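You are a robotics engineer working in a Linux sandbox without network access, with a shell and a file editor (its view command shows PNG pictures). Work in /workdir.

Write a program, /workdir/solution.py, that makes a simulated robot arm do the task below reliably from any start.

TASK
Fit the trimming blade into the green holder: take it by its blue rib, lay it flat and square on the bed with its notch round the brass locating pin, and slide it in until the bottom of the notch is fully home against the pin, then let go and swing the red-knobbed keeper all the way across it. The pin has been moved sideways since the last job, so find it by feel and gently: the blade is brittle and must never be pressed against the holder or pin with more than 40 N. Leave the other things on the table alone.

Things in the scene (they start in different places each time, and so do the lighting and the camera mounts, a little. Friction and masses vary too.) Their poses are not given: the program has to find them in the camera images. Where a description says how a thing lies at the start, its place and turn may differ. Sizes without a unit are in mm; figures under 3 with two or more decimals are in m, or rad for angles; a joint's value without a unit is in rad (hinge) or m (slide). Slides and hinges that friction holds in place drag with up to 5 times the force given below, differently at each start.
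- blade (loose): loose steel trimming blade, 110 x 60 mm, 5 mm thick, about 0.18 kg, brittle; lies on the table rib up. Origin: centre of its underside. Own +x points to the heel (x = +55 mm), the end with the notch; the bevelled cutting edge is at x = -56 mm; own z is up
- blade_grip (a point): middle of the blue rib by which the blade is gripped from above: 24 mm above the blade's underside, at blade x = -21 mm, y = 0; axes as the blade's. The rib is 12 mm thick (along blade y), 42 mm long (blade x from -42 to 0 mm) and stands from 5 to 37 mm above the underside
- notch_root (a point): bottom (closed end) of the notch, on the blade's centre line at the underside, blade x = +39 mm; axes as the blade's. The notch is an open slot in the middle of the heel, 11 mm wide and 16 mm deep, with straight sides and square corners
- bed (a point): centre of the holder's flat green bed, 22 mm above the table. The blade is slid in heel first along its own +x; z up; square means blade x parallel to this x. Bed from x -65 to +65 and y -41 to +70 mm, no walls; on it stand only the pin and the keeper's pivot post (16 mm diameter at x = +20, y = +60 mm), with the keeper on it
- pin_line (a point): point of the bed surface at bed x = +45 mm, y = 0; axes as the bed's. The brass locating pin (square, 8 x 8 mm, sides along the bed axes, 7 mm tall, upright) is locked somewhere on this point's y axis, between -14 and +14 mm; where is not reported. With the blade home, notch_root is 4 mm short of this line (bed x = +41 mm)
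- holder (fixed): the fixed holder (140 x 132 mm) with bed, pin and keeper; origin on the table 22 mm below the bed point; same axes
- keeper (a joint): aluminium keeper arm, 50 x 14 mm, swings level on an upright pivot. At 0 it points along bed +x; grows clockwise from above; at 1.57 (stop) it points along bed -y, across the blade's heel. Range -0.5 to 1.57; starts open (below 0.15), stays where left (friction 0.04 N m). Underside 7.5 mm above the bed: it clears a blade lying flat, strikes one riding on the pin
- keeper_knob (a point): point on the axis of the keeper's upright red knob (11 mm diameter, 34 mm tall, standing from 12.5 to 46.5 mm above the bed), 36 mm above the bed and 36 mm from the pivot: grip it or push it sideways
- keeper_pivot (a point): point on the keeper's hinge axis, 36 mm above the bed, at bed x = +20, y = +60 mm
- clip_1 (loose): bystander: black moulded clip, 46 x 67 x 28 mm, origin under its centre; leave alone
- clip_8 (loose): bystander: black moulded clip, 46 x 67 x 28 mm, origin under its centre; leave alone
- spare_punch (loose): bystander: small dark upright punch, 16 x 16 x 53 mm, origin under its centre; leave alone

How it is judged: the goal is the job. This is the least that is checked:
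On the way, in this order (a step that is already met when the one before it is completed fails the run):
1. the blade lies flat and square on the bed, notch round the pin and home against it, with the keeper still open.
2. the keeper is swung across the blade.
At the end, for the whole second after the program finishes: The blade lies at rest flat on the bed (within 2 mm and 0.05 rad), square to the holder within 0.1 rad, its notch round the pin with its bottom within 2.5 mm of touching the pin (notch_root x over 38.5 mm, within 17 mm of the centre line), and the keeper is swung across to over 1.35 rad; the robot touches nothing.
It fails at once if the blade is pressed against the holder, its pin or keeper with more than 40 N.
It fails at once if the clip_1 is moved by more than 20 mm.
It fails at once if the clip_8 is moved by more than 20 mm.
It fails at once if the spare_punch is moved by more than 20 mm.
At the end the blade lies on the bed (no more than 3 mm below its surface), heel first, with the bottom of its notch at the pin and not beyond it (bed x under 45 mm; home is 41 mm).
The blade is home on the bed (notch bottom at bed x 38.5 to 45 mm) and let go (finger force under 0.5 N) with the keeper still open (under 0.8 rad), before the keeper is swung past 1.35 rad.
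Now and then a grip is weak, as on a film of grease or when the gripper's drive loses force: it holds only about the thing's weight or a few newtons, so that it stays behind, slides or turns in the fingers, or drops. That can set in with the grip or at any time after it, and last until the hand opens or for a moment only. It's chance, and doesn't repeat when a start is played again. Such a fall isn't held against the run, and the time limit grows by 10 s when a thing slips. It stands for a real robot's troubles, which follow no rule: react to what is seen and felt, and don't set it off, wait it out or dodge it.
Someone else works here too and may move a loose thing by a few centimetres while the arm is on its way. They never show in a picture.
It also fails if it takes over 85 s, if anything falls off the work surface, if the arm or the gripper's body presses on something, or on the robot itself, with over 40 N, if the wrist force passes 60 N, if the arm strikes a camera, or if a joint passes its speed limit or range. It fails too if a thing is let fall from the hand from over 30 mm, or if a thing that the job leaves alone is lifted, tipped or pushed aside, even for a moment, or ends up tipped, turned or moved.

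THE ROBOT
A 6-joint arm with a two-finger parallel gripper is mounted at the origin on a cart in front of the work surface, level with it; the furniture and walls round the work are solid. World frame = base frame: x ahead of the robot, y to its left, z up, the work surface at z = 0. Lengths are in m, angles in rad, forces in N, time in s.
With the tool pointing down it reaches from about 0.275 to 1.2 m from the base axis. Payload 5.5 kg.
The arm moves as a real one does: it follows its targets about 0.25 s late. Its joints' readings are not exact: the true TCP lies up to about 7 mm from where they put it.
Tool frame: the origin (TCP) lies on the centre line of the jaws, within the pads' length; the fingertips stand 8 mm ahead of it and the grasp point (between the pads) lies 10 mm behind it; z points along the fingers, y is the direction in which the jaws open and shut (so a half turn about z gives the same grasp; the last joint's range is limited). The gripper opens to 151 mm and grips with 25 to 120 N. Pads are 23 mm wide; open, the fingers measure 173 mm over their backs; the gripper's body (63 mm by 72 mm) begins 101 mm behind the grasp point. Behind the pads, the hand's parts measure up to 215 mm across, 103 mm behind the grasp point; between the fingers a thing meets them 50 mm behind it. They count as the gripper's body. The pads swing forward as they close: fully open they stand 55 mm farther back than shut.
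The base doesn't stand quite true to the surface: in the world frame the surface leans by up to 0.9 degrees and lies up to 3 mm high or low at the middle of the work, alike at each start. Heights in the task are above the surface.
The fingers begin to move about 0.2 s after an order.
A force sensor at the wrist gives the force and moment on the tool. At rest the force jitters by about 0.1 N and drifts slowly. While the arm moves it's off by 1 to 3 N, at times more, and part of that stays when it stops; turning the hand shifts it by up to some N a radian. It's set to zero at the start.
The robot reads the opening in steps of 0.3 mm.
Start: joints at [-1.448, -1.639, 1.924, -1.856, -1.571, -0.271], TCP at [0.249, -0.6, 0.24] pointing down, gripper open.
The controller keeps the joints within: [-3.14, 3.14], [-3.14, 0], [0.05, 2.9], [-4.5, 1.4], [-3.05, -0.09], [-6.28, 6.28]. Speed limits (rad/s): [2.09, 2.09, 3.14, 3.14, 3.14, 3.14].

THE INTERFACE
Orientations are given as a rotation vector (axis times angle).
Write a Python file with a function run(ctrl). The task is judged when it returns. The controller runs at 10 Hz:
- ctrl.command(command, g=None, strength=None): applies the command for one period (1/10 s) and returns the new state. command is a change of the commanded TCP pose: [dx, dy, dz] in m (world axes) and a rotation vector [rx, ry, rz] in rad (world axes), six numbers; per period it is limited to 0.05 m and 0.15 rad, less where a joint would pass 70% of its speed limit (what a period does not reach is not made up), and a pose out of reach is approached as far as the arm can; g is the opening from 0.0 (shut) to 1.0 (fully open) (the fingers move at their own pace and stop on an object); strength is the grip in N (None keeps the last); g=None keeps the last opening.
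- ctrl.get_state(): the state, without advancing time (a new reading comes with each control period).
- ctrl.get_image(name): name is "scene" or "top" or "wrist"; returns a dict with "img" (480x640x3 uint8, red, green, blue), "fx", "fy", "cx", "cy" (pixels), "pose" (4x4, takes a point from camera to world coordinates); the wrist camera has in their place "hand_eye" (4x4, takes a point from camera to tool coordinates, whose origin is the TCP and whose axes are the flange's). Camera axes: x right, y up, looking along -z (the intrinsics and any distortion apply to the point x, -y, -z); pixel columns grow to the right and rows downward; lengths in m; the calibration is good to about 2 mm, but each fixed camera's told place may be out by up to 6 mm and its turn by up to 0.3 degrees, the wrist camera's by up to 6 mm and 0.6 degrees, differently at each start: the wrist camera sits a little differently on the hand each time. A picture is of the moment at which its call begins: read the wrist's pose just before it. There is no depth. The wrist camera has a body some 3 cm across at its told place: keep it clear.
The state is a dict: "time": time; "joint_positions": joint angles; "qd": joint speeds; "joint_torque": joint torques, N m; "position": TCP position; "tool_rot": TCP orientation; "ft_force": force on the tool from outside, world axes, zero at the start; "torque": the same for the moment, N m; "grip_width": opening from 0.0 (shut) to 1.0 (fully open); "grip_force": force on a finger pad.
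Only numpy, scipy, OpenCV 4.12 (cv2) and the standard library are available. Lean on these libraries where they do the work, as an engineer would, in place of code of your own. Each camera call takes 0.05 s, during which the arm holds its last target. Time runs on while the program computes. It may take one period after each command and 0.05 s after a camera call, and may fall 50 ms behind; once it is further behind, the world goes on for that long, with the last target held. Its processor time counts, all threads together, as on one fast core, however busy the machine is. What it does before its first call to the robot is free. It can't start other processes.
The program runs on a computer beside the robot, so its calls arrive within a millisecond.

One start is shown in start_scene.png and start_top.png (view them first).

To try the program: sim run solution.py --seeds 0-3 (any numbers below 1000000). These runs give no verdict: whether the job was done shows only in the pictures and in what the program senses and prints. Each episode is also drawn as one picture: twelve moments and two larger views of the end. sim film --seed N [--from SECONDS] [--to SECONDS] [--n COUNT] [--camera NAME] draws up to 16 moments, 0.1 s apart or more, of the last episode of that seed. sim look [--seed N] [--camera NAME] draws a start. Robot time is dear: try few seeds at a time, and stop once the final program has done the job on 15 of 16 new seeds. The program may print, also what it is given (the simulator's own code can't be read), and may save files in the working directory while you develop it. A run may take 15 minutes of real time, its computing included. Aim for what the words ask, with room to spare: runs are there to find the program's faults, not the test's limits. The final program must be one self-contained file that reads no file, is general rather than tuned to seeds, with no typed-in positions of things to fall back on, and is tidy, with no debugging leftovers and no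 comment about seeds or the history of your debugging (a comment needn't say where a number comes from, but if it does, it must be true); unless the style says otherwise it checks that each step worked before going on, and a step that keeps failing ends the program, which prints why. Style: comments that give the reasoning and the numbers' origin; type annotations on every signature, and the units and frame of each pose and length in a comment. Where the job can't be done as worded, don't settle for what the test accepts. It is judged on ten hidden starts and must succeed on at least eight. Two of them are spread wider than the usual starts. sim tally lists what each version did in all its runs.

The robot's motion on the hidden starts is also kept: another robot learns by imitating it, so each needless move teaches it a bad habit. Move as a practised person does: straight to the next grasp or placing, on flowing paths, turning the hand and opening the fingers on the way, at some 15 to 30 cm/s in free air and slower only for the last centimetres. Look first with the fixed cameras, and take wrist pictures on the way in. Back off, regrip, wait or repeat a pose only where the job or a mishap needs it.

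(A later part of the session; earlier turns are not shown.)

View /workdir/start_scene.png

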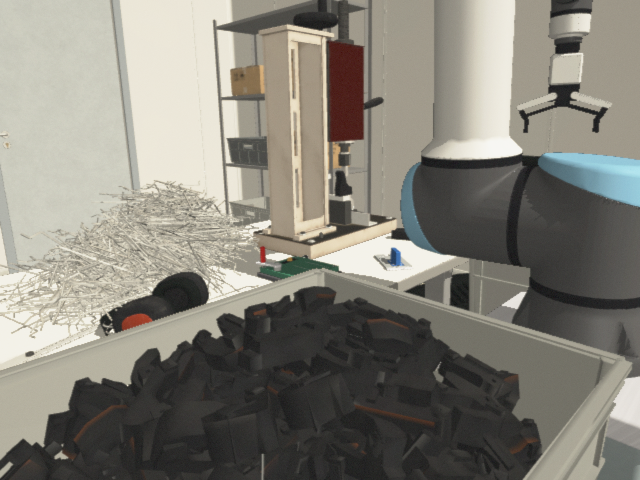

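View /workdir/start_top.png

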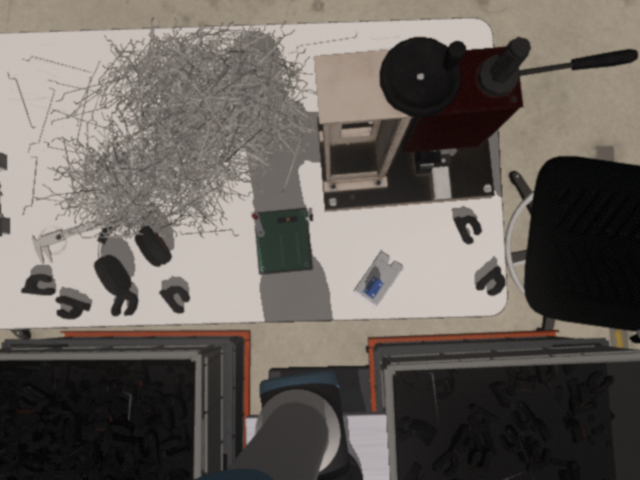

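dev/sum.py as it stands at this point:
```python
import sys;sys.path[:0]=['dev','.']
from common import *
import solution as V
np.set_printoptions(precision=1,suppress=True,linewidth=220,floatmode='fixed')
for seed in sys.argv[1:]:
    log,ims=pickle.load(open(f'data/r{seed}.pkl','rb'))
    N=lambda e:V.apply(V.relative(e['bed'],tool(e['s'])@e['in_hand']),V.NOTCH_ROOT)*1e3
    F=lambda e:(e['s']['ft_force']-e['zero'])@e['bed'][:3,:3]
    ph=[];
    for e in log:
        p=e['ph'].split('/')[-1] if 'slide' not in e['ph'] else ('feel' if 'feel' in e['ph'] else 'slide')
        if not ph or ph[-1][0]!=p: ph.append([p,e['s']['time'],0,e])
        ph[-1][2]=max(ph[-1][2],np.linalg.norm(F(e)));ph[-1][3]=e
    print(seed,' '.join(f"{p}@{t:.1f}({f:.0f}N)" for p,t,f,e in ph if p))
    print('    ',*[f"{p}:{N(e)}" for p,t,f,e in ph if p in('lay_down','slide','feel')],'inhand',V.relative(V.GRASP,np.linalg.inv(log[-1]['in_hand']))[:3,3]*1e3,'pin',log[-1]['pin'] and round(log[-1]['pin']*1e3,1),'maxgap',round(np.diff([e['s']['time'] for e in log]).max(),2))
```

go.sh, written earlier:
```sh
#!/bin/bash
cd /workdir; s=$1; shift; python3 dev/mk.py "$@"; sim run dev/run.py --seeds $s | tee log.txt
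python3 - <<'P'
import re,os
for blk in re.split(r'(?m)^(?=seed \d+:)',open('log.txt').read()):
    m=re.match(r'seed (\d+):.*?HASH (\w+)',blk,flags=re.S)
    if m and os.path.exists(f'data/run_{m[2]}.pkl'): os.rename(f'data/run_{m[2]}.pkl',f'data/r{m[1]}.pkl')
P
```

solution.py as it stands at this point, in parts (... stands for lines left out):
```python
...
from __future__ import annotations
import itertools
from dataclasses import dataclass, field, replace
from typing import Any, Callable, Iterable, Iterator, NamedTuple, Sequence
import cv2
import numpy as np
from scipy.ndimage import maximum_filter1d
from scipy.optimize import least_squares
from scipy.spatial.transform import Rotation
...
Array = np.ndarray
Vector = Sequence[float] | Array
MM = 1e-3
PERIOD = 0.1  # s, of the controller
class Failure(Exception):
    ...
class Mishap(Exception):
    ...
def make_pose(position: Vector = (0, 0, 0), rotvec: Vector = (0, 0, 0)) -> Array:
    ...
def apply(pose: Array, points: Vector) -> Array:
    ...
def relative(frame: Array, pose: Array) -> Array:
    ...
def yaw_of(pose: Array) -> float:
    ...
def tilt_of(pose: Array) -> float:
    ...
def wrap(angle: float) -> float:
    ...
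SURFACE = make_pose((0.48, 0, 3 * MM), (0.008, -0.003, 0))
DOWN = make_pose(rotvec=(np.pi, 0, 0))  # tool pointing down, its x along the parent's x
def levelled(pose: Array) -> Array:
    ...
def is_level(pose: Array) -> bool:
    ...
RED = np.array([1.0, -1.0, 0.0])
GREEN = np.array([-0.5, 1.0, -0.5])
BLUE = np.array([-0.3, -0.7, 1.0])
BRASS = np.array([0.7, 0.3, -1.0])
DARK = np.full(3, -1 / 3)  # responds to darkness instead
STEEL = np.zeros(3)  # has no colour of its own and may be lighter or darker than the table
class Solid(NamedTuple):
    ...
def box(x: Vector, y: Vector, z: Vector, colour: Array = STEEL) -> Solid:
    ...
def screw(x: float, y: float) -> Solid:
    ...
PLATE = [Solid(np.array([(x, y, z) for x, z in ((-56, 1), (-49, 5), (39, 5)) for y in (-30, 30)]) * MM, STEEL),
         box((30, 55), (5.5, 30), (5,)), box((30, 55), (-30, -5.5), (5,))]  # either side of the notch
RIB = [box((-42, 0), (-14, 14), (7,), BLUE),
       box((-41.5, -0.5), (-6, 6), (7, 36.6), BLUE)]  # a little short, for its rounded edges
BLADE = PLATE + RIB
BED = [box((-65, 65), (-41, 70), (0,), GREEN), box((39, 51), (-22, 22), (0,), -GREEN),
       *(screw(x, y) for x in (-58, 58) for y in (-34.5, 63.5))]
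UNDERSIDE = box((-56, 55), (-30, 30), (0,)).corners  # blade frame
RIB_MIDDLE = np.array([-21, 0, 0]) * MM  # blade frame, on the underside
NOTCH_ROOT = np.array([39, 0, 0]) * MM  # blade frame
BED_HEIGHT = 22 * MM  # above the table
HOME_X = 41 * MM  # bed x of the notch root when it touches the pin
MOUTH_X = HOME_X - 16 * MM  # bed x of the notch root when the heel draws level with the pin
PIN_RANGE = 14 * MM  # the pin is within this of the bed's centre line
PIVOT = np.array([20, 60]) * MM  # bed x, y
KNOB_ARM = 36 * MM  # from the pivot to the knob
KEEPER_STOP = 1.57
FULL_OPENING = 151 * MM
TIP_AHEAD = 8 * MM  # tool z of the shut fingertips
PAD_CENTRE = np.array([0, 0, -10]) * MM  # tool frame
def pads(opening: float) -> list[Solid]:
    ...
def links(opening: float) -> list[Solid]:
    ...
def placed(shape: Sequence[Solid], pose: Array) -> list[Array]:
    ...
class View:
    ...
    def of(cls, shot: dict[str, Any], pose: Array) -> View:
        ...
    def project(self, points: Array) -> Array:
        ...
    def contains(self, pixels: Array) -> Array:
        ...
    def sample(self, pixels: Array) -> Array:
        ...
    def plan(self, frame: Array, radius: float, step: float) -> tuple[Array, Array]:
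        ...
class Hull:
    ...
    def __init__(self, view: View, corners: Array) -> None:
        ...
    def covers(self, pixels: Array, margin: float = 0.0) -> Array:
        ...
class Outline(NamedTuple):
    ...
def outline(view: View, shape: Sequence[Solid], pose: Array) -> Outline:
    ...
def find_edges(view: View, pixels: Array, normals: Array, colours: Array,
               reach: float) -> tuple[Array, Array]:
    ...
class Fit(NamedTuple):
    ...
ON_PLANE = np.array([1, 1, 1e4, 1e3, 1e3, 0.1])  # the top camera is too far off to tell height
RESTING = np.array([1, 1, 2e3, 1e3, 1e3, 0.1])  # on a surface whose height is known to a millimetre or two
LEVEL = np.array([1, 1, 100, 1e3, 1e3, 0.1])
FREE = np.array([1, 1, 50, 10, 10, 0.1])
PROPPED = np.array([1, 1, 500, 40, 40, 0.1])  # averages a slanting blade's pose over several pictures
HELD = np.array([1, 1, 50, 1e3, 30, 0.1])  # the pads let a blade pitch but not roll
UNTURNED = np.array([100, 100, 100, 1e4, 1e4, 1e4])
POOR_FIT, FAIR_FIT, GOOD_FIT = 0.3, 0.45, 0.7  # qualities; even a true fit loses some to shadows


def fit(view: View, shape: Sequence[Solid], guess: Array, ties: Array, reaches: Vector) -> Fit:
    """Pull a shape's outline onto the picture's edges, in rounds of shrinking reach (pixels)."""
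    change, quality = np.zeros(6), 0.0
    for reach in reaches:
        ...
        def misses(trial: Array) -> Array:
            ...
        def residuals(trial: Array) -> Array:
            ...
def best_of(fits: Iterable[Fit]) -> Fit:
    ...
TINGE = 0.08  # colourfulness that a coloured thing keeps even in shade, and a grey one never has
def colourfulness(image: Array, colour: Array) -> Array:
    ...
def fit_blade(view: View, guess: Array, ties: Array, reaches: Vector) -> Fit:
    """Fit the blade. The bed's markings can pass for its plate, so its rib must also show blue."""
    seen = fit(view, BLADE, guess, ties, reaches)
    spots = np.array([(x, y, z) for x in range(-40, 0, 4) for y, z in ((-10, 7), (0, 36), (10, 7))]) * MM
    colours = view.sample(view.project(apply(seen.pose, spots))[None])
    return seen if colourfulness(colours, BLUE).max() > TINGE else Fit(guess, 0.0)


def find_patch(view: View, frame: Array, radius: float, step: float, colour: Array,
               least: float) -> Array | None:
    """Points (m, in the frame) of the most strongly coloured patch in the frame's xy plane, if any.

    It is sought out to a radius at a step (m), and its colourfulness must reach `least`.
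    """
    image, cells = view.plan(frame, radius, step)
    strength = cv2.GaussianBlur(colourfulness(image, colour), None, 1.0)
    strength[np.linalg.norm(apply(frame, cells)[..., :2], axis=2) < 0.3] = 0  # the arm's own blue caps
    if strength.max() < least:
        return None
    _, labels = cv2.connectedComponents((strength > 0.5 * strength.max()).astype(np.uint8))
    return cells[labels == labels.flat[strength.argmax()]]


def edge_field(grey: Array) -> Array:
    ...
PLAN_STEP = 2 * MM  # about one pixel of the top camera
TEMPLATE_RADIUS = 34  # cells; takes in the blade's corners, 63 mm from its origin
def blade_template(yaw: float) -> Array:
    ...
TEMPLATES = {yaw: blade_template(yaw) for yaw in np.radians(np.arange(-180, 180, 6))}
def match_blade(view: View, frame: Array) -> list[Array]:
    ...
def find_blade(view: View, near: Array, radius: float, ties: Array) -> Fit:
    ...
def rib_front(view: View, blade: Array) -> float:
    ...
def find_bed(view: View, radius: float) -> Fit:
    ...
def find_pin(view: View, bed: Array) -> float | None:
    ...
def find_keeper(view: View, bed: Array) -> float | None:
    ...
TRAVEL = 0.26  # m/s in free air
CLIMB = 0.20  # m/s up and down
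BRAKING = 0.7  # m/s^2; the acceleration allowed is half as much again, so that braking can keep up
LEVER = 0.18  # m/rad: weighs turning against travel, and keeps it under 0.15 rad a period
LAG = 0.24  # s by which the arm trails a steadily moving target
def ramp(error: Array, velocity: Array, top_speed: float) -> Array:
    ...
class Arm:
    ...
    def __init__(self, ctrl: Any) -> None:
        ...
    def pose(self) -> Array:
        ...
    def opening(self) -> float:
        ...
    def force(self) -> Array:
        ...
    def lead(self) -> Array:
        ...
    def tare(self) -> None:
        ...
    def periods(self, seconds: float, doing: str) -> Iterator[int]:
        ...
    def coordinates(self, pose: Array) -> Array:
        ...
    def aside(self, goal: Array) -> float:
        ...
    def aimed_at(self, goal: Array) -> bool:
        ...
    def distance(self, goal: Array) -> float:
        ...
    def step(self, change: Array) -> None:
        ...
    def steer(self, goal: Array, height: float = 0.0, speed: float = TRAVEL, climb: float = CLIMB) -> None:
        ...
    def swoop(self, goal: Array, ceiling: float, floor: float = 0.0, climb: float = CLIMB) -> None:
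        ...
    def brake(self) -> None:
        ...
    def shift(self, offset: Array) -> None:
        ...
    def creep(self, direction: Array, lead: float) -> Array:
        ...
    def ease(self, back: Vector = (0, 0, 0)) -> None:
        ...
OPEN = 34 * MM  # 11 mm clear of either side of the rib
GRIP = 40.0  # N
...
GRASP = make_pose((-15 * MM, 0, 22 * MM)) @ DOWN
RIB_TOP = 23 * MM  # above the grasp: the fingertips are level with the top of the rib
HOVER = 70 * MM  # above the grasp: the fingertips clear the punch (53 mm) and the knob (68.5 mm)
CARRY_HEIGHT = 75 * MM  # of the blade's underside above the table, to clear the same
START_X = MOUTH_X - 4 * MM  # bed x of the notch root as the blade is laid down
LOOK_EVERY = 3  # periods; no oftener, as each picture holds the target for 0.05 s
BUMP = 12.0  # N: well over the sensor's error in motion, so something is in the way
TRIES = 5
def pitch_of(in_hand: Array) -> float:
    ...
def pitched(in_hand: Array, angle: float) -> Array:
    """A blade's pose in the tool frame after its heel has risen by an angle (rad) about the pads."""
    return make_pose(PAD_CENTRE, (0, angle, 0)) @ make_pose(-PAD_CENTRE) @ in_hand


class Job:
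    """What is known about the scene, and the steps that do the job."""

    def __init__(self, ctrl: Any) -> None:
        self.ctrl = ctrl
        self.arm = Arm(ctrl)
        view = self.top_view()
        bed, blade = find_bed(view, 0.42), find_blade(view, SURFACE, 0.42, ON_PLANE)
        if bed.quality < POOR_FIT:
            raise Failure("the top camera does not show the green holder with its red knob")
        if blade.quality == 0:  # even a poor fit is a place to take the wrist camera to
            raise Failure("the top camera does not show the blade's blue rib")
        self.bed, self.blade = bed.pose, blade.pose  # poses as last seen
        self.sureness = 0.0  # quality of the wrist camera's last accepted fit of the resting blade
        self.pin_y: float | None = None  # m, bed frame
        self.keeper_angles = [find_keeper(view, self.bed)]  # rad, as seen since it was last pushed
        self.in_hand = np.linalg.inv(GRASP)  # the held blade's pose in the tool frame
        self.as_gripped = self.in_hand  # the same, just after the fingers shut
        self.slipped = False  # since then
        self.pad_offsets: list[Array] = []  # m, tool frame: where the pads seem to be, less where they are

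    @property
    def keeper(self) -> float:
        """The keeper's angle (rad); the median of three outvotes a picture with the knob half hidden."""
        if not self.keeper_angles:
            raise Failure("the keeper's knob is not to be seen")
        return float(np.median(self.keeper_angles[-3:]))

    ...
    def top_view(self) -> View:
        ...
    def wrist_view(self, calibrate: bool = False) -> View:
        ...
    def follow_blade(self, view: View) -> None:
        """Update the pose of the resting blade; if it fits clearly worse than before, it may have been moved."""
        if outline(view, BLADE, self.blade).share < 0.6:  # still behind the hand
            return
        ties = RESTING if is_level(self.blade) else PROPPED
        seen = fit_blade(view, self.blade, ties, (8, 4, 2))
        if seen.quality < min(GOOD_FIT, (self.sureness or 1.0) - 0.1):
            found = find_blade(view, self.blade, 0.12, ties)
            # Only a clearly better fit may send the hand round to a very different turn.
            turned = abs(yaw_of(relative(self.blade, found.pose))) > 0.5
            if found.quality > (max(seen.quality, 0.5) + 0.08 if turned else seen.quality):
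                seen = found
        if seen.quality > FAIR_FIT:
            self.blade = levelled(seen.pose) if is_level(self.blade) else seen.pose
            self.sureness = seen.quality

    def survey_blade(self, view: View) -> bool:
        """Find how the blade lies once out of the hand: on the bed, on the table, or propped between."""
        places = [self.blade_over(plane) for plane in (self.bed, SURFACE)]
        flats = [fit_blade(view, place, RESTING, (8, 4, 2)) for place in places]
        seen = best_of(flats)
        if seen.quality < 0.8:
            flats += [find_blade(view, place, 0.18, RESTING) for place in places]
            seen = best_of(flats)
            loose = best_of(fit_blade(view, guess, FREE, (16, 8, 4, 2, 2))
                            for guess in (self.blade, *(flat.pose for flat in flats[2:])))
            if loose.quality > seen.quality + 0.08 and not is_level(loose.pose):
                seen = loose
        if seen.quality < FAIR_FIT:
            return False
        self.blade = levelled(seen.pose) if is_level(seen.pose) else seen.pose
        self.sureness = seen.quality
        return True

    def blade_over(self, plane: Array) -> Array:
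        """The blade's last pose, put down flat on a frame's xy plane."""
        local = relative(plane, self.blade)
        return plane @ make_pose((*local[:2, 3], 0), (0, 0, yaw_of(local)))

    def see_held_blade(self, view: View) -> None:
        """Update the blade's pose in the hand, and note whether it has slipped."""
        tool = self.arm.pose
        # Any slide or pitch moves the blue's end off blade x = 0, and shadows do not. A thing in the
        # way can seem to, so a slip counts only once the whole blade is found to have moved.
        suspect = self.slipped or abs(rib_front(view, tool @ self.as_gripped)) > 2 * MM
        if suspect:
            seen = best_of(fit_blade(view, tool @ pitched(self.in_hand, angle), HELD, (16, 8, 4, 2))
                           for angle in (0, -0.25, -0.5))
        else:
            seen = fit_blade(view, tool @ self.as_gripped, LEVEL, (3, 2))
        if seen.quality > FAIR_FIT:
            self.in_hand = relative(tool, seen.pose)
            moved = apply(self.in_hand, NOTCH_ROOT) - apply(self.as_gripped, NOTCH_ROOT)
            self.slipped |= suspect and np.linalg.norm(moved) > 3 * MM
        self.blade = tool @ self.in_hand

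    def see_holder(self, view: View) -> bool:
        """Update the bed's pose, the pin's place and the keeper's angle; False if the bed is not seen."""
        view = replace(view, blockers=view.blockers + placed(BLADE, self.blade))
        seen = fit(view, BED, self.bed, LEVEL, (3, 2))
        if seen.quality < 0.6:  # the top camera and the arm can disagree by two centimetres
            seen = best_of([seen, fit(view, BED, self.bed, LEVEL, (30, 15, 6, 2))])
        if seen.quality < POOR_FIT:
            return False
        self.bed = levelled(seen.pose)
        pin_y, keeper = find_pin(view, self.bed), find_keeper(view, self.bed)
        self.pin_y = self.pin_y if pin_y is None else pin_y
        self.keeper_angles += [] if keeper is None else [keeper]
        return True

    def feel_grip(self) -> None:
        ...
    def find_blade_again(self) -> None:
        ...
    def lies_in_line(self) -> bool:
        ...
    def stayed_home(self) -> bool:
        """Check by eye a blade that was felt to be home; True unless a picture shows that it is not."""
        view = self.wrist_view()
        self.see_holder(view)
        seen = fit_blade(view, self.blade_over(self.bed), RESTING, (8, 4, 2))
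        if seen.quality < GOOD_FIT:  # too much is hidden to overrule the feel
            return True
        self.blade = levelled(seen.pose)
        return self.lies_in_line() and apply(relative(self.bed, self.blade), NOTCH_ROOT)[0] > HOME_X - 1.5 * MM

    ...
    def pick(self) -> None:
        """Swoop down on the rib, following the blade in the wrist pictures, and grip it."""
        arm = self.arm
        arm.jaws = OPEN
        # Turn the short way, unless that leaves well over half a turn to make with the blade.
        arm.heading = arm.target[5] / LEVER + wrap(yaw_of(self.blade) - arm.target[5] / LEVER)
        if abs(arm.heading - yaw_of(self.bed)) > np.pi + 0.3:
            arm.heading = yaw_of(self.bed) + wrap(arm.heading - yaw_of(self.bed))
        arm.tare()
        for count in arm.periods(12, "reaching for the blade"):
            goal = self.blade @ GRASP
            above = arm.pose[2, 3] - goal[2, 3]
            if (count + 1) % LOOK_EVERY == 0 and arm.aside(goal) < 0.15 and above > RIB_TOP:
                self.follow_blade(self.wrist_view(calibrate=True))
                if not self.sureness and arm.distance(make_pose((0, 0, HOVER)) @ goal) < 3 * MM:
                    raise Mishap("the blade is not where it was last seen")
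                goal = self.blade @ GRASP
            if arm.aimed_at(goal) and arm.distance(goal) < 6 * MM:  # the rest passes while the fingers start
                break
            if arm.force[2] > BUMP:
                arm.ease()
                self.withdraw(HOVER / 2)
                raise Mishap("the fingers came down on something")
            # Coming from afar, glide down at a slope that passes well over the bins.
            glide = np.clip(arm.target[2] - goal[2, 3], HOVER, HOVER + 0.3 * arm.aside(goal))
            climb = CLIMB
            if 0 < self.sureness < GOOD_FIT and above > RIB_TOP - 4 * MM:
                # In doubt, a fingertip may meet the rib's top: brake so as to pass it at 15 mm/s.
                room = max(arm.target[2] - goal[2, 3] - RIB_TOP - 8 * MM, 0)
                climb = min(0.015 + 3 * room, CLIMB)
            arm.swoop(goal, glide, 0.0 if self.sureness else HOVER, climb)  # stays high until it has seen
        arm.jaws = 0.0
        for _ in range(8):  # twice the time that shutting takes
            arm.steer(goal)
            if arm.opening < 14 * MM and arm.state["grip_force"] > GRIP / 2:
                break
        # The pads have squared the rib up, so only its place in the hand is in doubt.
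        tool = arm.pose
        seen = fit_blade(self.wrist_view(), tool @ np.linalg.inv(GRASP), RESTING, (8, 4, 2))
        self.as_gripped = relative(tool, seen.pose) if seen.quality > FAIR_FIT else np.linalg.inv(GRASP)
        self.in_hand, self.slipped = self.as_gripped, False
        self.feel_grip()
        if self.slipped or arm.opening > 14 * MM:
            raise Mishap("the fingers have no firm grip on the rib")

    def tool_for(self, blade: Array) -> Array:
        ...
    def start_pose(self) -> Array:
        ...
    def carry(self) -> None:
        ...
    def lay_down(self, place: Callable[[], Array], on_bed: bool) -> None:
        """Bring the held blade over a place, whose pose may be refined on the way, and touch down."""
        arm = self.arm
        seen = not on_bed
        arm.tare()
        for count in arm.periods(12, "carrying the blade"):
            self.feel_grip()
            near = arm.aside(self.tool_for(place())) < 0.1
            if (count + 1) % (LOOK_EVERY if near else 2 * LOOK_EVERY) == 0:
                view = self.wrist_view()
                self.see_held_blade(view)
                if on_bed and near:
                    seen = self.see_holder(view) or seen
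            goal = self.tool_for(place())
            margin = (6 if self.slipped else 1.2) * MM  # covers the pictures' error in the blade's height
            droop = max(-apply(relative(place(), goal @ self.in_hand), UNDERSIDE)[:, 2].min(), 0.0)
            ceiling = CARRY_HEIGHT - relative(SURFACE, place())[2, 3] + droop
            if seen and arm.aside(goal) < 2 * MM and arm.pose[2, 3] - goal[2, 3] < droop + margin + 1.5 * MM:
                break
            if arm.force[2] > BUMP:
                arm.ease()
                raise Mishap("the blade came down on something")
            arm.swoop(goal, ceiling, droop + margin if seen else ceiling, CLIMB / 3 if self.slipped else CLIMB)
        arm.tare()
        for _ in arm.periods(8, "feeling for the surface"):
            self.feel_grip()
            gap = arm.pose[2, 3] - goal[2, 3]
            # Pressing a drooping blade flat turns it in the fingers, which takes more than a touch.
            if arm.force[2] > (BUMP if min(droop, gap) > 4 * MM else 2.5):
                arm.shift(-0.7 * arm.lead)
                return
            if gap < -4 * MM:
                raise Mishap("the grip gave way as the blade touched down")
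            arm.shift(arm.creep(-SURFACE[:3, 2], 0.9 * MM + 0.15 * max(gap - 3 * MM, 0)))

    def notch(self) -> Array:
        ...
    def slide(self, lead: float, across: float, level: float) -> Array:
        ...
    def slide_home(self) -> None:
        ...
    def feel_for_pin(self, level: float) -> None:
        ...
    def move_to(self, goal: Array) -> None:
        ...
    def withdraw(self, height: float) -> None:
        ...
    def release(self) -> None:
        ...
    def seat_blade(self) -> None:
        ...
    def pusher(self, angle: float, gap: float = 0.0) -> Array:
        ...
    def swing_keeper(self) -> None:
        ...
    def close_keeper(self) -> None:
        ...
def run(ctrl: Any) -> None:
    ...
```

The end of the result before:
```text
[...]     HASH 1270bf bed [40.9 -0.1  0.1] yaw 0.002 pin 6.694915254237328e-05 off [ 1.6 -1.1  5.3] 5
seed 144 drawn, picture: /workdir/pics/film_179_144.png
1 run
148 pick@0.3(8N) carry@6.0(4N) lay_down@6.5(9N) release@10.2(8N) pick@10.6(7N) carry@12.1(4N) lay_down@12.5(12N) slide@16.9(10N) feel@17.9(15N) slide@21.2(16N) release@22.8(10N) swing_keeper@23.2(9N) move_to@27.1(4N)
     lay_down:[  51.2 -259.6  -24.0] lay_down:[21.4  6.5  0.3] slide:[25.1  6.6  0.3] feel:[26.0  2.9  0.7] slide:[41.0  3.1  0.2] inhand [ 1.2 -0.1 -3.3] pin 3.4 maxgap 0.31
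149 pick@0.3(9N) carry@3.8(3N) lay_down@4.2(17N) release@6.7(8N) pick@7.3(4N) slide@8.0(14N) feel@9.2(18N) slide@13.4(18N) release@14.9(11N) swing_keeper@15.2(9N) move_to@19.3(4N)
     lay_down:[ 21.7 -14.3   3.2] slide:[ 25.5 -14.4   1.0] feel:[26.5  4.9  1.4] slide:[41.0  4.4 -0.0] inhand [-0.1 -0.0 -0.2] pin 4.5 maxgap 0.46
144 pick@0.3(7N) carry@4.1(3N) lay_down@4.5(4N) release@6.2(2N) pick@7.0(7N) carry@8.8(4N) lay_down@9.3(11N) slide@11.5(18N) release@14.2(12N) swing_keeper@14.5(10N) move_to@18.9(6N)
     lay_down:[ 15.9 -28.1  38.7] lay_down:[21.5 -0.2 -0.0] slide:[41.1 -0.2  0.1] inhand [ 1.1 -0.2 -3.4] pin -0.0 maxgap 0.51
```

```bash
cd /workdir && python3 dev/show.py 149 5.2 7.0 | cut -c1-330; cp m.png m143.png; python3 dev/show.py 148 2 8 | cut -c1-330 | awk '/IMG/||NR%2==0'
```

View /workdir/m.png

View /workdir/m143.png

```text
5.28 carry/lay_down     [456.0 -41.5 100.2] -17 lead [16.6 27.0  0.0] F [-0.7  1.3  0.2] w9.8 40N n [-14.8 -73.2  53.4] p0.0 None -0.2
  IMG8  | blade [-10.0 -45.1  74.2] [-16.8   0.0  -0.0] q0.89 | bed [31.5 18.7 16.7] [ 8.8  0.0 -0.0] q0.19 | bed [40.6 17.6 20.5] [8.6 0.0 0.0] q0.81
5.43 carry/lay_down     [465.7 -26.1 100.2] -7 lead [16.4 18.7  1.2] F [ 1.1  1.9 -0.0] w9.8 40N n [ -9.1 -49.2  53.5] p0.0 None -0.24
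5.53 carry/lay_down     [472.1 -18.1 100.6] -2 lead [16.0 15.3  0.9] F [0.7 2.0 1.1] w9.8 40N n [ -0.4 -37.7  53.8] p0.0 None -0.24
5.63 carry/lay_down     [478.8 -11.6 100.7] 2 lead [11.6 10.5 -9.7] F [1.1 2.3 1.0] w9.8 40N n [  7.8 -28.4  53.8] p0.0 None -0.24
  IMG9  | blade [ 13.6 -10.7  74.5] [ 1.8 -0.0  0.0] q0.98 | bed [40.7 17.7 19.7] [8.4 0.0 0.0] q0.82
5.78 carry/lay_down     [485.9  -5.3  95.6] 6 lead [  4.5   4.4 -24.6] F [1.2 1.5 1.9] w9.8 40N n [ 16.1 -19.6  49.6] p-0.0 None -0.26
5.88 carry/lay_down     [488.5  -3.3  86.9] 7 lead [  1.9   2.4 -31.0] F [0.4 1.7 2.4] w9.8 40N n [ 18.9 -16.9  40.9] p-0.0 None -0.26
5.98 carry/lay_down     [489.6  -2.1  74.5] 8 lead [  0.8   1.2 -26.7] F [0.6 2.7 1.9] w9.8 40N n [ 20.1 -15.4  28.5] p-0.0 None -0.26
  IMG10  | blade [24.3  0.2 48.4] [7.8 0.0 0.0] q0.96 | bed [40.6 17.1 19.5] [ 8.2 -0.0 -0.0] q0.84
6.13 carry/lay_down     [490.1  -1.3  58.8] 8 lead [  0.1  -0.1 -11.9] F [-0.6  1.4 -0.2] w9.8 40N n [ 21.0 -13.8  13.1] p-0.0 None -0.26
6.23 carry/lay_down     [490.0  -1.2  52.8] 8 lead [ 0.2 -0.2 -6.0] F [0.3 1.2 0.2] w9.8 40N n [ 20.9 -13.7   7.2] p-0.0 None -0.26
6.33 carry/lay_down     [490.0  -1.3  49.7] 8 lead [ 0.2 -0.1 -2.9] F [0.3 1.3 0.2] w9.8 40N n [ 20.9 -13.8   4.0] p-0.0 None -0.26
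  IMG11  | blade [24.9  0.6 25.4] [8.2 0.0 0.0] q0.79 | bed [40.8 16.9 20.2] [ 8.1 -0.0 -0.0] q0.80
6.48 carry/lay_down     [490.0  -1.3  47.6] 8 lead [ 0.1  0.1 -2.0] F [-3.4  2.4 12.2] w9.8 42N n [ 20.9 -13.9   3.2] p-0.0 None -0.26
6.58 carry/lay_down     [490.8  -1.6  47.6] 8 lead [-0.7  0.3  0.1] F [-2.3  2.7 17.1] w9.8 42N n [ 21.7 -14.3   3.2] p-0.0 None -0.26
6.68 release            [490.8  -1.6  47.6] 8 lead [-0.8  0.3  0.0] F [1.5 1.0 8.3] w9.8 41N n [ 21.7 -14.4   3.3] p-0.0 None -0.26
6.78 release            [490.6  -1.5  47.7] 8 lead [-0.5  0.2 -0.0] F [1.0 1.1 5.4] w9.8 41N n [ 21.5 -14.3   3.3] p-0.0 None -0.26
6.88 release            [490.1  -1.3  47.5] 8 lead [-0.0  0.0  0.2] F [0.1 1.2 2.4] w24.0 0N n [ 21.0 -14.1   3.0] p-0.0 None -0.26
  IMG12  | blade [24.6  0.7 20.4] [8.2 0.0 0.0] q0.76 | blade [21.9  1.1  0.0] [ 7.6 -0.0 -0.0] q0.36 | blade [24.5  0.8 20.3] [8.2 0.0 0.0] q0.81 | blade [21.9  1.2  0.0] [ 7.6 -0.0  0.0] q0.33 | blade [-31.4 -14.7   0.1] [-158.6   -0.0   -0.0] q0.23 | blade [-12.3  16.8  -0.0] [105.0   0.0  -0.0] q0.19 | blade [  3.6 -26.9   0
2.17 pick               [ 479.1 -288.4  165.7] -132 lead [ 31.4  45.2 -18.6] F [ 0.2 -0.0 -0.8] w34.1 0N n [ -55.0 -422.9  121.1] p-0.0 None -0.11
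  IMG1  | pads [ 4.7 -0.8 -2.8] q0.79 | blade [  87.7 -146.2    0.0] [-162.9    0.0    0.0] q0.47 | blade [  97.1 -143.5   -0.0] [-162.9   -0.0   -0.0] q0.47 | blade [ 123.5 -135.7    0.0] [15.8 -0.0  0.0] q0.57 | blade [  96.6 -175.1   -0.0] [-88.1  -0.0  -0.0] q0.35 | blade [  88.1 -116.3    0.0] [100.8  -0.0  -0.0] q0.28 | bl
2.48 pick               [ 506.7 -249.2  149.4] -140 lead [ 17.0  24.6 -11.5] F [-0.7 -0.9  1.9] w34.1 0N n [ -28.3 -381.0  104.4] p-0.0 None -0.11
2.67 pick               [ 522.9 -227.0  139.1] -145 lead [ 27.1  39.6 -17.6] F [-0.8  0.5  0.6] w34.1 0N n [ -12.3 -356.7   93.9] p-0.0 None -0.11
  IMG2  | pads [ 4.4 -0.9 -2.1] q0.76
2.83 pick               [ 538.6 -204.8  129.1] -150 lead [ 24.5  36.1 -15.4] F [-1.7 -1.6 -0.8] w34.1 0N n [   3.4 -332.3   83.6] p-0.0 None -0.11
3.02 pick               [ 559.1 -175.9  116.0] -156 lead [ 20.3  30.2 -16.5] F [ 0.7 -0.5  0.5] w34.1 0N n [  24.6 -300.3   70.1] p-0.0 None -0.11
  IMG3  | pads [ 4.9 -0.9 -3.3] q0.75 | blade [  86.5 -144.1    0.0] [-163.7   -0.0    0.0] q0.52
3.17 pick               [ 571.2 -158.2  106.1] -160 lead [  9.6  18.0 -21.4] F [0.4 0.3 0.7] w34.1 0N n [  37.4 -280.6   60.1] p-0.0 None -0.11
3.38 pick               [ 578.5 -145.4   88.4] -162 lead [  2.3   5.3 -21.3] F [-1.0  0.7  0.2] w34.1 0N n [  45.3 -266.1   42.3] p-0.0 None -0.11
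  IMG4  | pads [ 5.2 -0.9 -4.2] q0.74 | blade [  87.1 -143.4   -0.1] [-163.7    0.0    0.0] q0.57
3.52 pick               [ 580.0 -141.8   75.8] -163 lead [  1.4   2.5 -13.9] F [-0.5 -0.4 -0.1] w34.1 0N n [  47.0 -262.0   29.7] p-0.0 None -0.11
3.73 pick               [ 581.1 -140.1   64.8] -164 lead [ 0.4  0.7 -8.9] F [-0.1 -0.1  0.9] w34.1 0N n [  48.1 -260.1   18.6] p-0.0 None -0.11
  IMG5  | pads [ 5.2 -0.9 -4.2] q0.79 | blade [  87.5 -143.4   -0.4] [-163.8   -0.0    0.0] q0.54
3.88 pick               [ 581.3 -139.6   59.4] -164 lead [ 0.6  0.3 -5.3] F [-0.2 -0.3 -0.1] w34.1 0N n [  48.3 -259.7   13.2] p-0.0 None -0.11
4.08 pick               [ 581.7 -139.4   55.1] -164 lead [ 0.2  0.0 -4.0] F [-0.0 -0.3  0.2] w34.1 0N n [  48.7 -259.5    8.9] p-0.0 None -0.11
  IMG6  | blade [  87.6 -143.3   -0.5] [-163.9    0.0    0.0] q0.52
4.22 pick               [ 581.8 -139.3   52.7] -164 lead [ 0.2  0.1 -3.1] F [0.6 0.3 0.5] w34.1 0N n [  48.8 -259.5    6.5] p-0.0 None -0.11
4.42 pick               [ 581.9 -139.3   50.0] -164 lead [ 0.0  0.0 -3.4] F [-0.6  0.1 -0.1] w34.1 0N n [  49.0 -259.4    3.8] p-0.0 None -0.11
  IMG7  | blade [  88.6 -143.0   -0.8] [-163.8    0.0    0.0] q0.53
4.58 pick               [ 582.0 -139.3   48.0] -164 lead [ 0.9  0.3 -2.9] F [-0.3 -0.4  0.1] w34.1 0N n [  49.0 -259.3    1.8] p-0.0 None -0.11
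4.78 pick               [ 582.6 -139.1   45.5] -164 lead [ 0.3  0.1 -3.4] F [ 0.1 -0.1  0.7] w34.1 0N n [  49.6 -259.3   -0.7] p-0.0 None -0.11
4.97 pick               [ 582.8 -139.0   42.6] -164 lead [ 0.1  0.0 -3.6] F [-0.1 -0.4  0.5] w34.1 0N n [  49.8 -259.3   -3.6] p-0.0 None -0.11
5.17 pick               [ 583.0 -139.0   39.4] -164 lead [ -0.1   0.1 -12.8] F [-0.7 -0.3  1.6] w34.1 0N n [  50.0 -259.3   -6.8] p-0.0 None -0.11
5.38 pick               [ 582.9 -139.0   30.2] -164 lead [-0.0  0.0 -6.8] F [ 0.1 -0.4  0.2] w34.1 0N n [  49.9 -259.4  -16.0] p-0.0 None -0.11
5.58 pick               [ 582.8 -139.0   25.1] -164 lead [ 0.1 -0.0 -1.7] F [-0.3 -0.3  0.3] w34.1 0N n [  49.8 -259.3  -21.1] p-0.0 None -0.11
5.78 pick               [ 582.9 -139.0   23.8] -164 lead [ 0.0 -0.0 -0.4] F [-0.3 -0.4  0.3] w19.6 0N n [  49.8 -259.4  -22.4] p-0.0 None -0.11
  IMG8  | blade [  88.7 -143.1   -0.5] [-163.7    0.0    0.0] q0.44
6.12 carry              [ 582.6 -138.9   27.2] -164 lead [ 0.6 -0.4 26.8] F [-0.3 -0.4 -3.6] w9.8 40N n [  49.6 -259.2  -19.0] p-0.0 None -0.11
6.33 carry              [ 583.2 -139.2   50.8] -164 lead [ 0.1 -0.0 38.7] F [ 0.1 -0.7 -2.1] w9.8 40N n [  50.2 -259.4    4.7] p-0.0 None -0.11
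  IMG9  | blade [  87.7 -143.2   25.6] [-163.7    0.4   -0.0] q0.42 | blade [  99.4 -139.4   29.3] [-163.3   11.0    0.1] q0.81 | blade [  96.2 -140.8   43.3] [-163.9   27.6   -0.0] q0.59
6.47 carry/lay_down     [ 583.5 -139.6   72.8] -164 lead [-5.4 -1.7 21.9] F [-0.3 -0.0  0.9] w9.8 40N n [  62.2 -257.4   21.8] p11.0 None -0.11
  IMG10  | blade [  98.7 -140.3   58.6] [-163.8    8.5    0.1] q0.86 | blade [  95.7 -141.1   74.9] [-163.8   24.6    0.1] q0.73 | blade [ 109.6 -132.8   61.4] [-164.0   39.8    0.0] q0.45
6.83 carry/lay_down     [ 578.5 -141.1   86.3] -164 lead [ -1.6  -0.3 -10.3] F [-0.2  0.8  1.1] w9.8 40N n [  57.0 -258.1   34.7] p8.5 None -0.11
  IMG11  | blade [  94.1 -141.4   58.2] [-163.9    6.0    0.1] q0.90 | blade [  92.2 -141.2   70.2] [-163.0   21.0    0.4] q0.70 | blade [ 105.1 -134.2   62.2] [-164.1   39.8    0.0] q0.49
7.17 carry/lay_down     [ 576.7 -141.4   69.9] -164 lead [ -0.8  -0.3 -13.9] F [0.3 1.2 0.1] w9.8 40N n [  54.7 -258.5   19.6] p6.0 None -0.11
  IMG12  | blade [  92.4 -141.9   39.7] [-163.9    3.5    0.0] q0.96 | blade [  91.0 -142.3   52.4] [-163.9   21.1    0.1] q0.74 | blade [ 107.5 -133.9   34.7] [-163.8   34.1    0.1] q0.41
7.53 carry/lay_down     [ 575.6 -141.6   50.1] -164 lead [ -0.7  -0.2 -14.1] F [-0.9  0.4  0.1] w9.8 40N n [  53.0 -258.9    1.2] p3.5 None -0.11
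  IMG13  | blade [  91.0 -142.4   19.7] [-163.8    2.1    0.0] q0.98 | blade [  90.7 -142.0   27.2] [-163.2   16.4    0.3] q0.73 | blade [ 107.0 -135.4   15.7] [-164.0   32.3   -0.0] q0.47
7.88 carry/lay_down     [ 574.6 -141.8   35.2] -164 lead [-0.2 -0.3 -2.8] F [ 0.2  0.4 -0.3] w9.8 40N n [  51.7 -259.1  -12.9] p2.1 None -0.11
  IMG14  | blade [  90.1 -142.6    8.7] [-163.8    1.4    0.0] q0.94 | blade [  90.8 -142.2   11.8] [-163.5   11.4    0.2] q0.77 | blade [ 106.1 -135.6    5.2] [-164.0   32.4    0.0] q0.45
```

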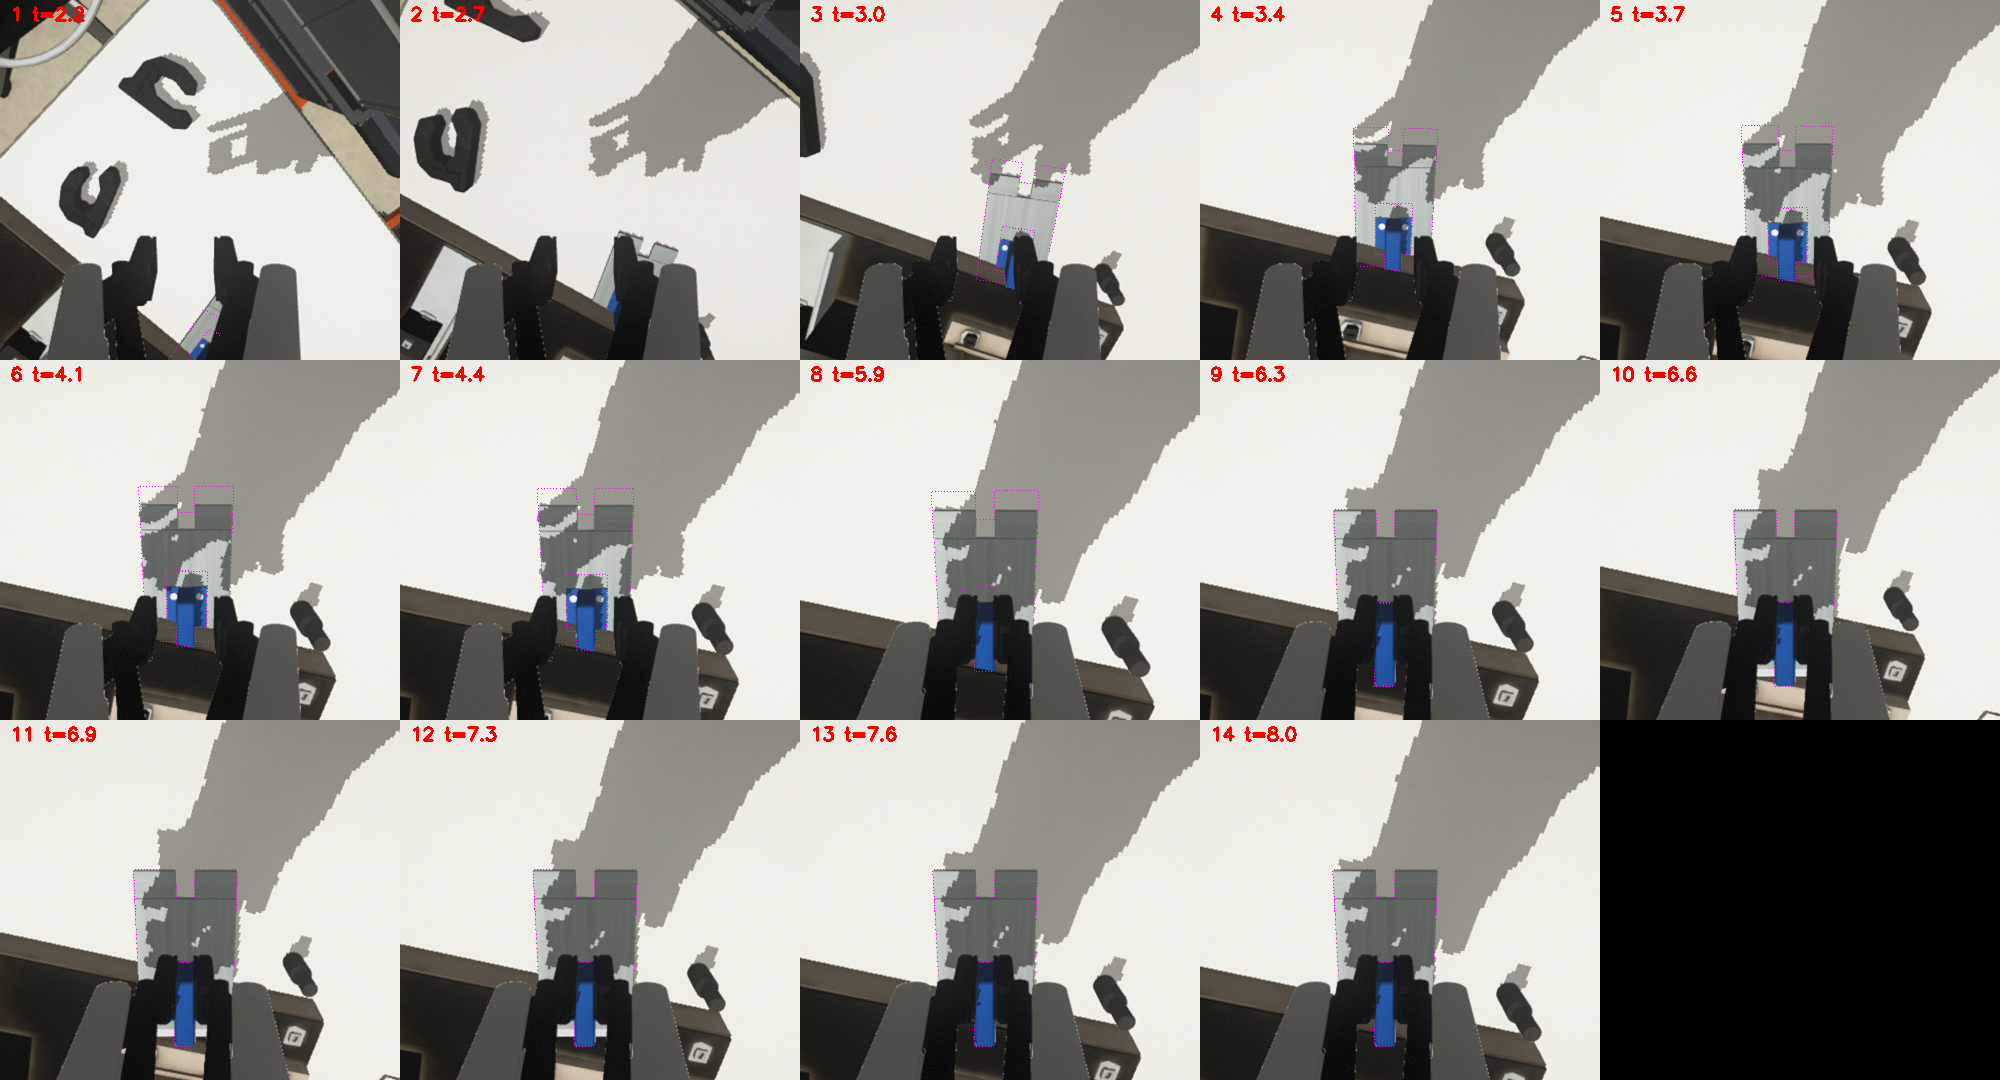

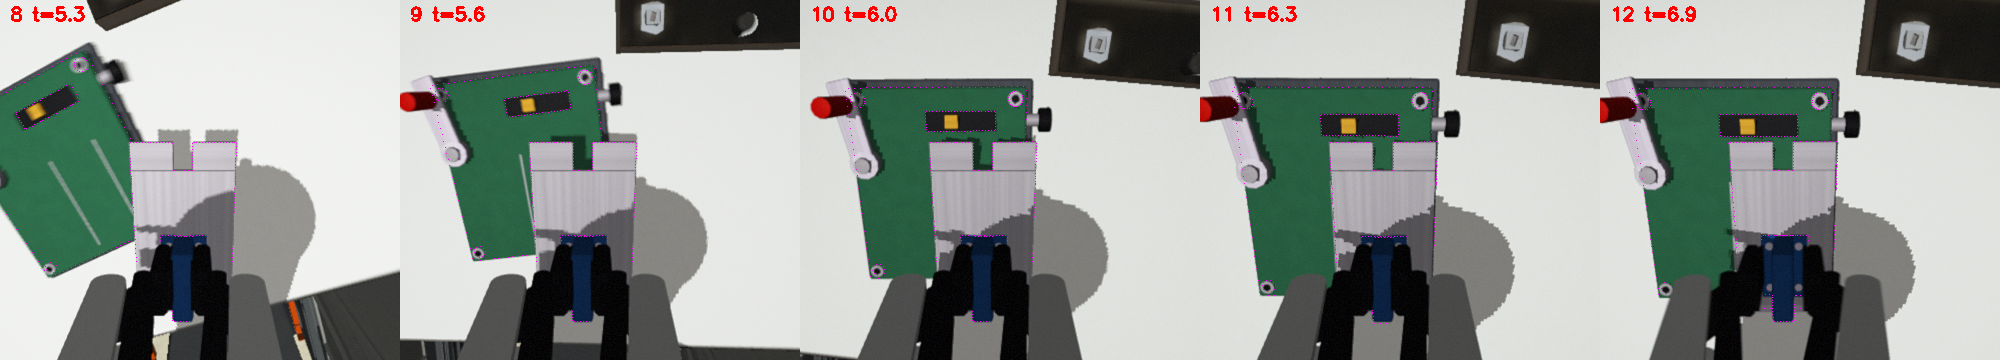

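```bash
cd /workdir && python3 - <<'E'
t=open('solution.py').read()
def rep(a,b,n=1):
    global t
    assert t.count(a)==n,(a,t.count(a))
    t=t.replace(a,b)
rep('''def find_patch(''','''def track_blade(view: View, guess: Array, ties: Array) -> Fit:
    """Fit the blade near a guess.

    Its long sides match even if the guess is off lengthwise, so a middling fit is tried from either side too.
    """
    seen = fit_blade(view, guess, ties, (8, 4, 2))
    shifts = (-9 * MM, 9 * MM) if seen.quality < SURE_FIT else ()
    return best_of([seen, *(fit_blade(view, guess @ make_pose((x, 0, 0)), ties, (8, 4, 2)) for x in shifts)])


def find_patch(''')
rep("POOR_FIT, FAIR_FIT, GOOD_FIT = 0.3, 0.45, 0.7  # qualities; even a true fit loses some to shadows","POOR_FIT, FAIR_FIT, GOOD_FIT, SURE_FIT = 0.3, 0.45, 0.7, 0.8  # even a true fit loses some to shadows")
rep("fit_blade(view, self.blade, ties, (8, 4, 2))","track_blade(view, self.blade, ties)")
rep("fit_blade(view, place, RESTING, (8, 4, 2))","track_blade(view, place, RESTING)")
rep("if seen.quality < 0.8:","if seen.quality < SURE_FIT:")
rep("fit_blade(view, self.blade_over(self.bed), RESTING, (8, 4, 2))","track_blade(view, self.blade_over(self.bed), RESTING)")
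rep("fit_blade(self.wrist_view(), tool @ np.linalg.inv(GRASP), RESTING, (8, 4, 2))","track_blade(self.wrist_view(), tool @ np.linalg.inv(GRASP), RESTING)")
a=t.index("    def see_held_blade(");b=t.index("    def see_holder(")
t=t[:a]+'''    def see_held_blade(self, view: View) -> None:
        """Update the blade's pose in the hand, and note whether it has slipped."""
        tool, as_gripped = self.arm.pose, self.sightings[0]
        # Any slide or pitch moves the blue's end off blade x = 0, and shadows do not. A thing in the
        # way can seem to, so a slip counts only once the whole blade is found to have moved.
        suspect = self.slipped or abs(rib_front(view, tool @ as_gripped)) > 2 * MM
        if suspect:
            seen = best_of(fit_blade(view, tool @ pitched(self.in_hand, angle), HELD, (16, 8, 4, 2))
                           for angle in (0, -0.25, -0.5))
        else:
            seen = fit_blade(view, tool @ as_gripped, LEVEL, (3, 2))
        if seen.quality > FAIR_FIT:
            self.sightings.append(relative(tool, seen.pose))
            moved = apply(self.sightings[-1], NOTCH_ROOT) - apply(as_gripped, NOTCH_ROOT)
            self.slipped |= suspect and np.linalg.norm(moved) > 3 * MM
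        self.blade = tool @ self.in_hand

'''+t[b:]
rep('''        self.in_hand = np.linalg.inv(GRASP)  # the held blade's pose in the tool frame
        self.as_gripped = self.in_hand  # the same, just after the fingers shut
''','''        self.sightings = [np.linalg.inv(GRASP)]  # the held blade's poses (tool frame) since it was gripped
''')
rep('''    @property
    def keeper(self)''','''    @property
    def in_hand(self) -> Array:
        """The held blade's pose in the tool frame; while it sits firmly, all sightings of it count."""
        return self.sightings[-1] if self.slipped else np.median(self.sightings, axis=0)

    @property
    def keeper(self)''')
rep('''        self.as_gripped = relative(tool, seen.pose) if seen.quality > FAIR_FIT else np.linalg.inv(GRASP)
        self.in_hand, self.slipped = self.as_gripped, False
''','''        self.sightings = [relative(tool, seen.pose) if seen.quality > FAIR_FIT else np.linalg.inv(GRASP)]
        self.slipped = False
''')
rep("(6 if self.slipped else 1.2) * MM","(6 if self.slipped else 1.8) * MM")
rep('''                arm.ease()
                raise Mishap("the blade came down on something")
''','''                arm.ease()
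                if arm.distance(goal) < 5 * MM:  # the surface, a little sooner than the pictures said
                    return
                raise Mishap("the blade came down on something")
''')
open('solution.py','w').write(t)
E
dev/go.sh 148-151; python3 dev/sum.py 148 149 150 151
```

```text
seed 148: ran (18.28 s, 0.28 s of it while the program computed)
  peaks (forces smoothed over 0.04 s; joint_speed as a share of its limit): {'wrist_N': 14.24, 'joint_speed': 0.38}
  printed:
    done: notch root at bed x = 40.8 mm, keeper at 1.58 rad
    HASH f450ff bed [40.8  3.5  0.2] yaw -0.001 pin 0.003359493670886076 off [ 4.8 -0.9 -3.2] 4
seed 149: ran (16.41 s, 0.21 s of it while the program computed)
  peaks (forces smoothed over 0.04 s; joint_speed as a share of its limit): {'wrist_N': 16.23, 'joint_speed': 0.38}; upsets: ['blade was moved 23 mm at 1.7 s']
  printed:
    done: notch root at bed x = 40.8 mm, keeper at 1.57 rad
    HASH 06cd22 bed [40.8  5.6  0.4] yaw -0.003 pin 0.0054259793814433 off [-0.1 -2.  -6.2] 4
seed 150: ran (17.97 s, 0.22 s of it while the program computed)
  peaks (forces smoothed over 0.04 s; joint_speed as a share of its limit): {'wrist_N': 13.93, 'joint_speed': 0.38}
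  printed:
    done: notch root at bed x = 40.9 mm, keeper at 1.59 rad
    HASH ec9db2 bed [40.9 -5.2  0.2] yaw -0.0 pin -0.00539510022271715 off [0.2 0.6 2.4] 4
seed 151: ran (16.72 s, 0.12 s of it while the program computed)
  peaks (forces smoothed over 0.04 s; joint_speed as a share of its limit): {'wrist_N': 15.19, 'joint_speed': 0.38}
  printed:
    done: notch root at bed x = 40.8 mm, keeper at 1.58 rad
    HASH fa5a58 bed [40.8 -1.8  0.2] yaw 0.001 pin -0.0018488517745302716 off [-1.3 -3.7 -3.3] 4
seed 148 drawn, picture: /workdir/pics/film_183_148.png
seed 149 drawn, picture: /workdir/pics/film_183_149.png
seed 150 drawn, picture: /workdir/pics/film_183_150.png
seed 151 drawn, picture: /workdir/pics/film_183_151.png
4 run
148 pick@0.3(8N) carry@4.5(4N) lay_down@4.9(9N) slide@9.0(17N) release@12.0(12N) swing_keeper@12.3(7N) move_to@16.2(5N)
     lay_down:[21.2  3.0  1.4] slide:[41.4  3.2  0.9] inhand [ 1.3 -0.1 -3.4] pin 3.2 maxgap 0.32
149 pick@0.3(7N) carry@3.9(3N) lay_down@4.4(10N) slide@7.4(19N) release@10.1(12N) swing_keeper@10.5(6N) move_to@14.4(3N)
     lay_down:[21.3  5.3  1.3] slide:[41.0  5.1  0.3] inhand [ 0.6 -0.2 -1.8] pin 5.4 maxgap 0.24
150 pick@0.3(8N) carry@4.5(4N) lay_down@5.0(12N) slide@8.4(17N) release@11.3(11N) swing_keeper@11.6(9N) move_to@15.9(4N)
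     lay_down:[21.5 -5.5  1.0] slide:[41.4 -5.4  0.7] inhand [ 0.9  0.1 -2.1] pin -5.4 maxgap 0.25
151 pick@0.3(7N) carry@4.1(3N) lay_down@4.6(8N) slide@7.4(17N) release@10.1(12N) swing_keeper@10.5(7N) move_to@14.7(4N)
     lay_down:[21.3 -2.1  0.4] slide:[40.8 -2.0  0.6] inhand [-0.4 -0.0 -0.7] pin -2.0 maxgap 0.15
```

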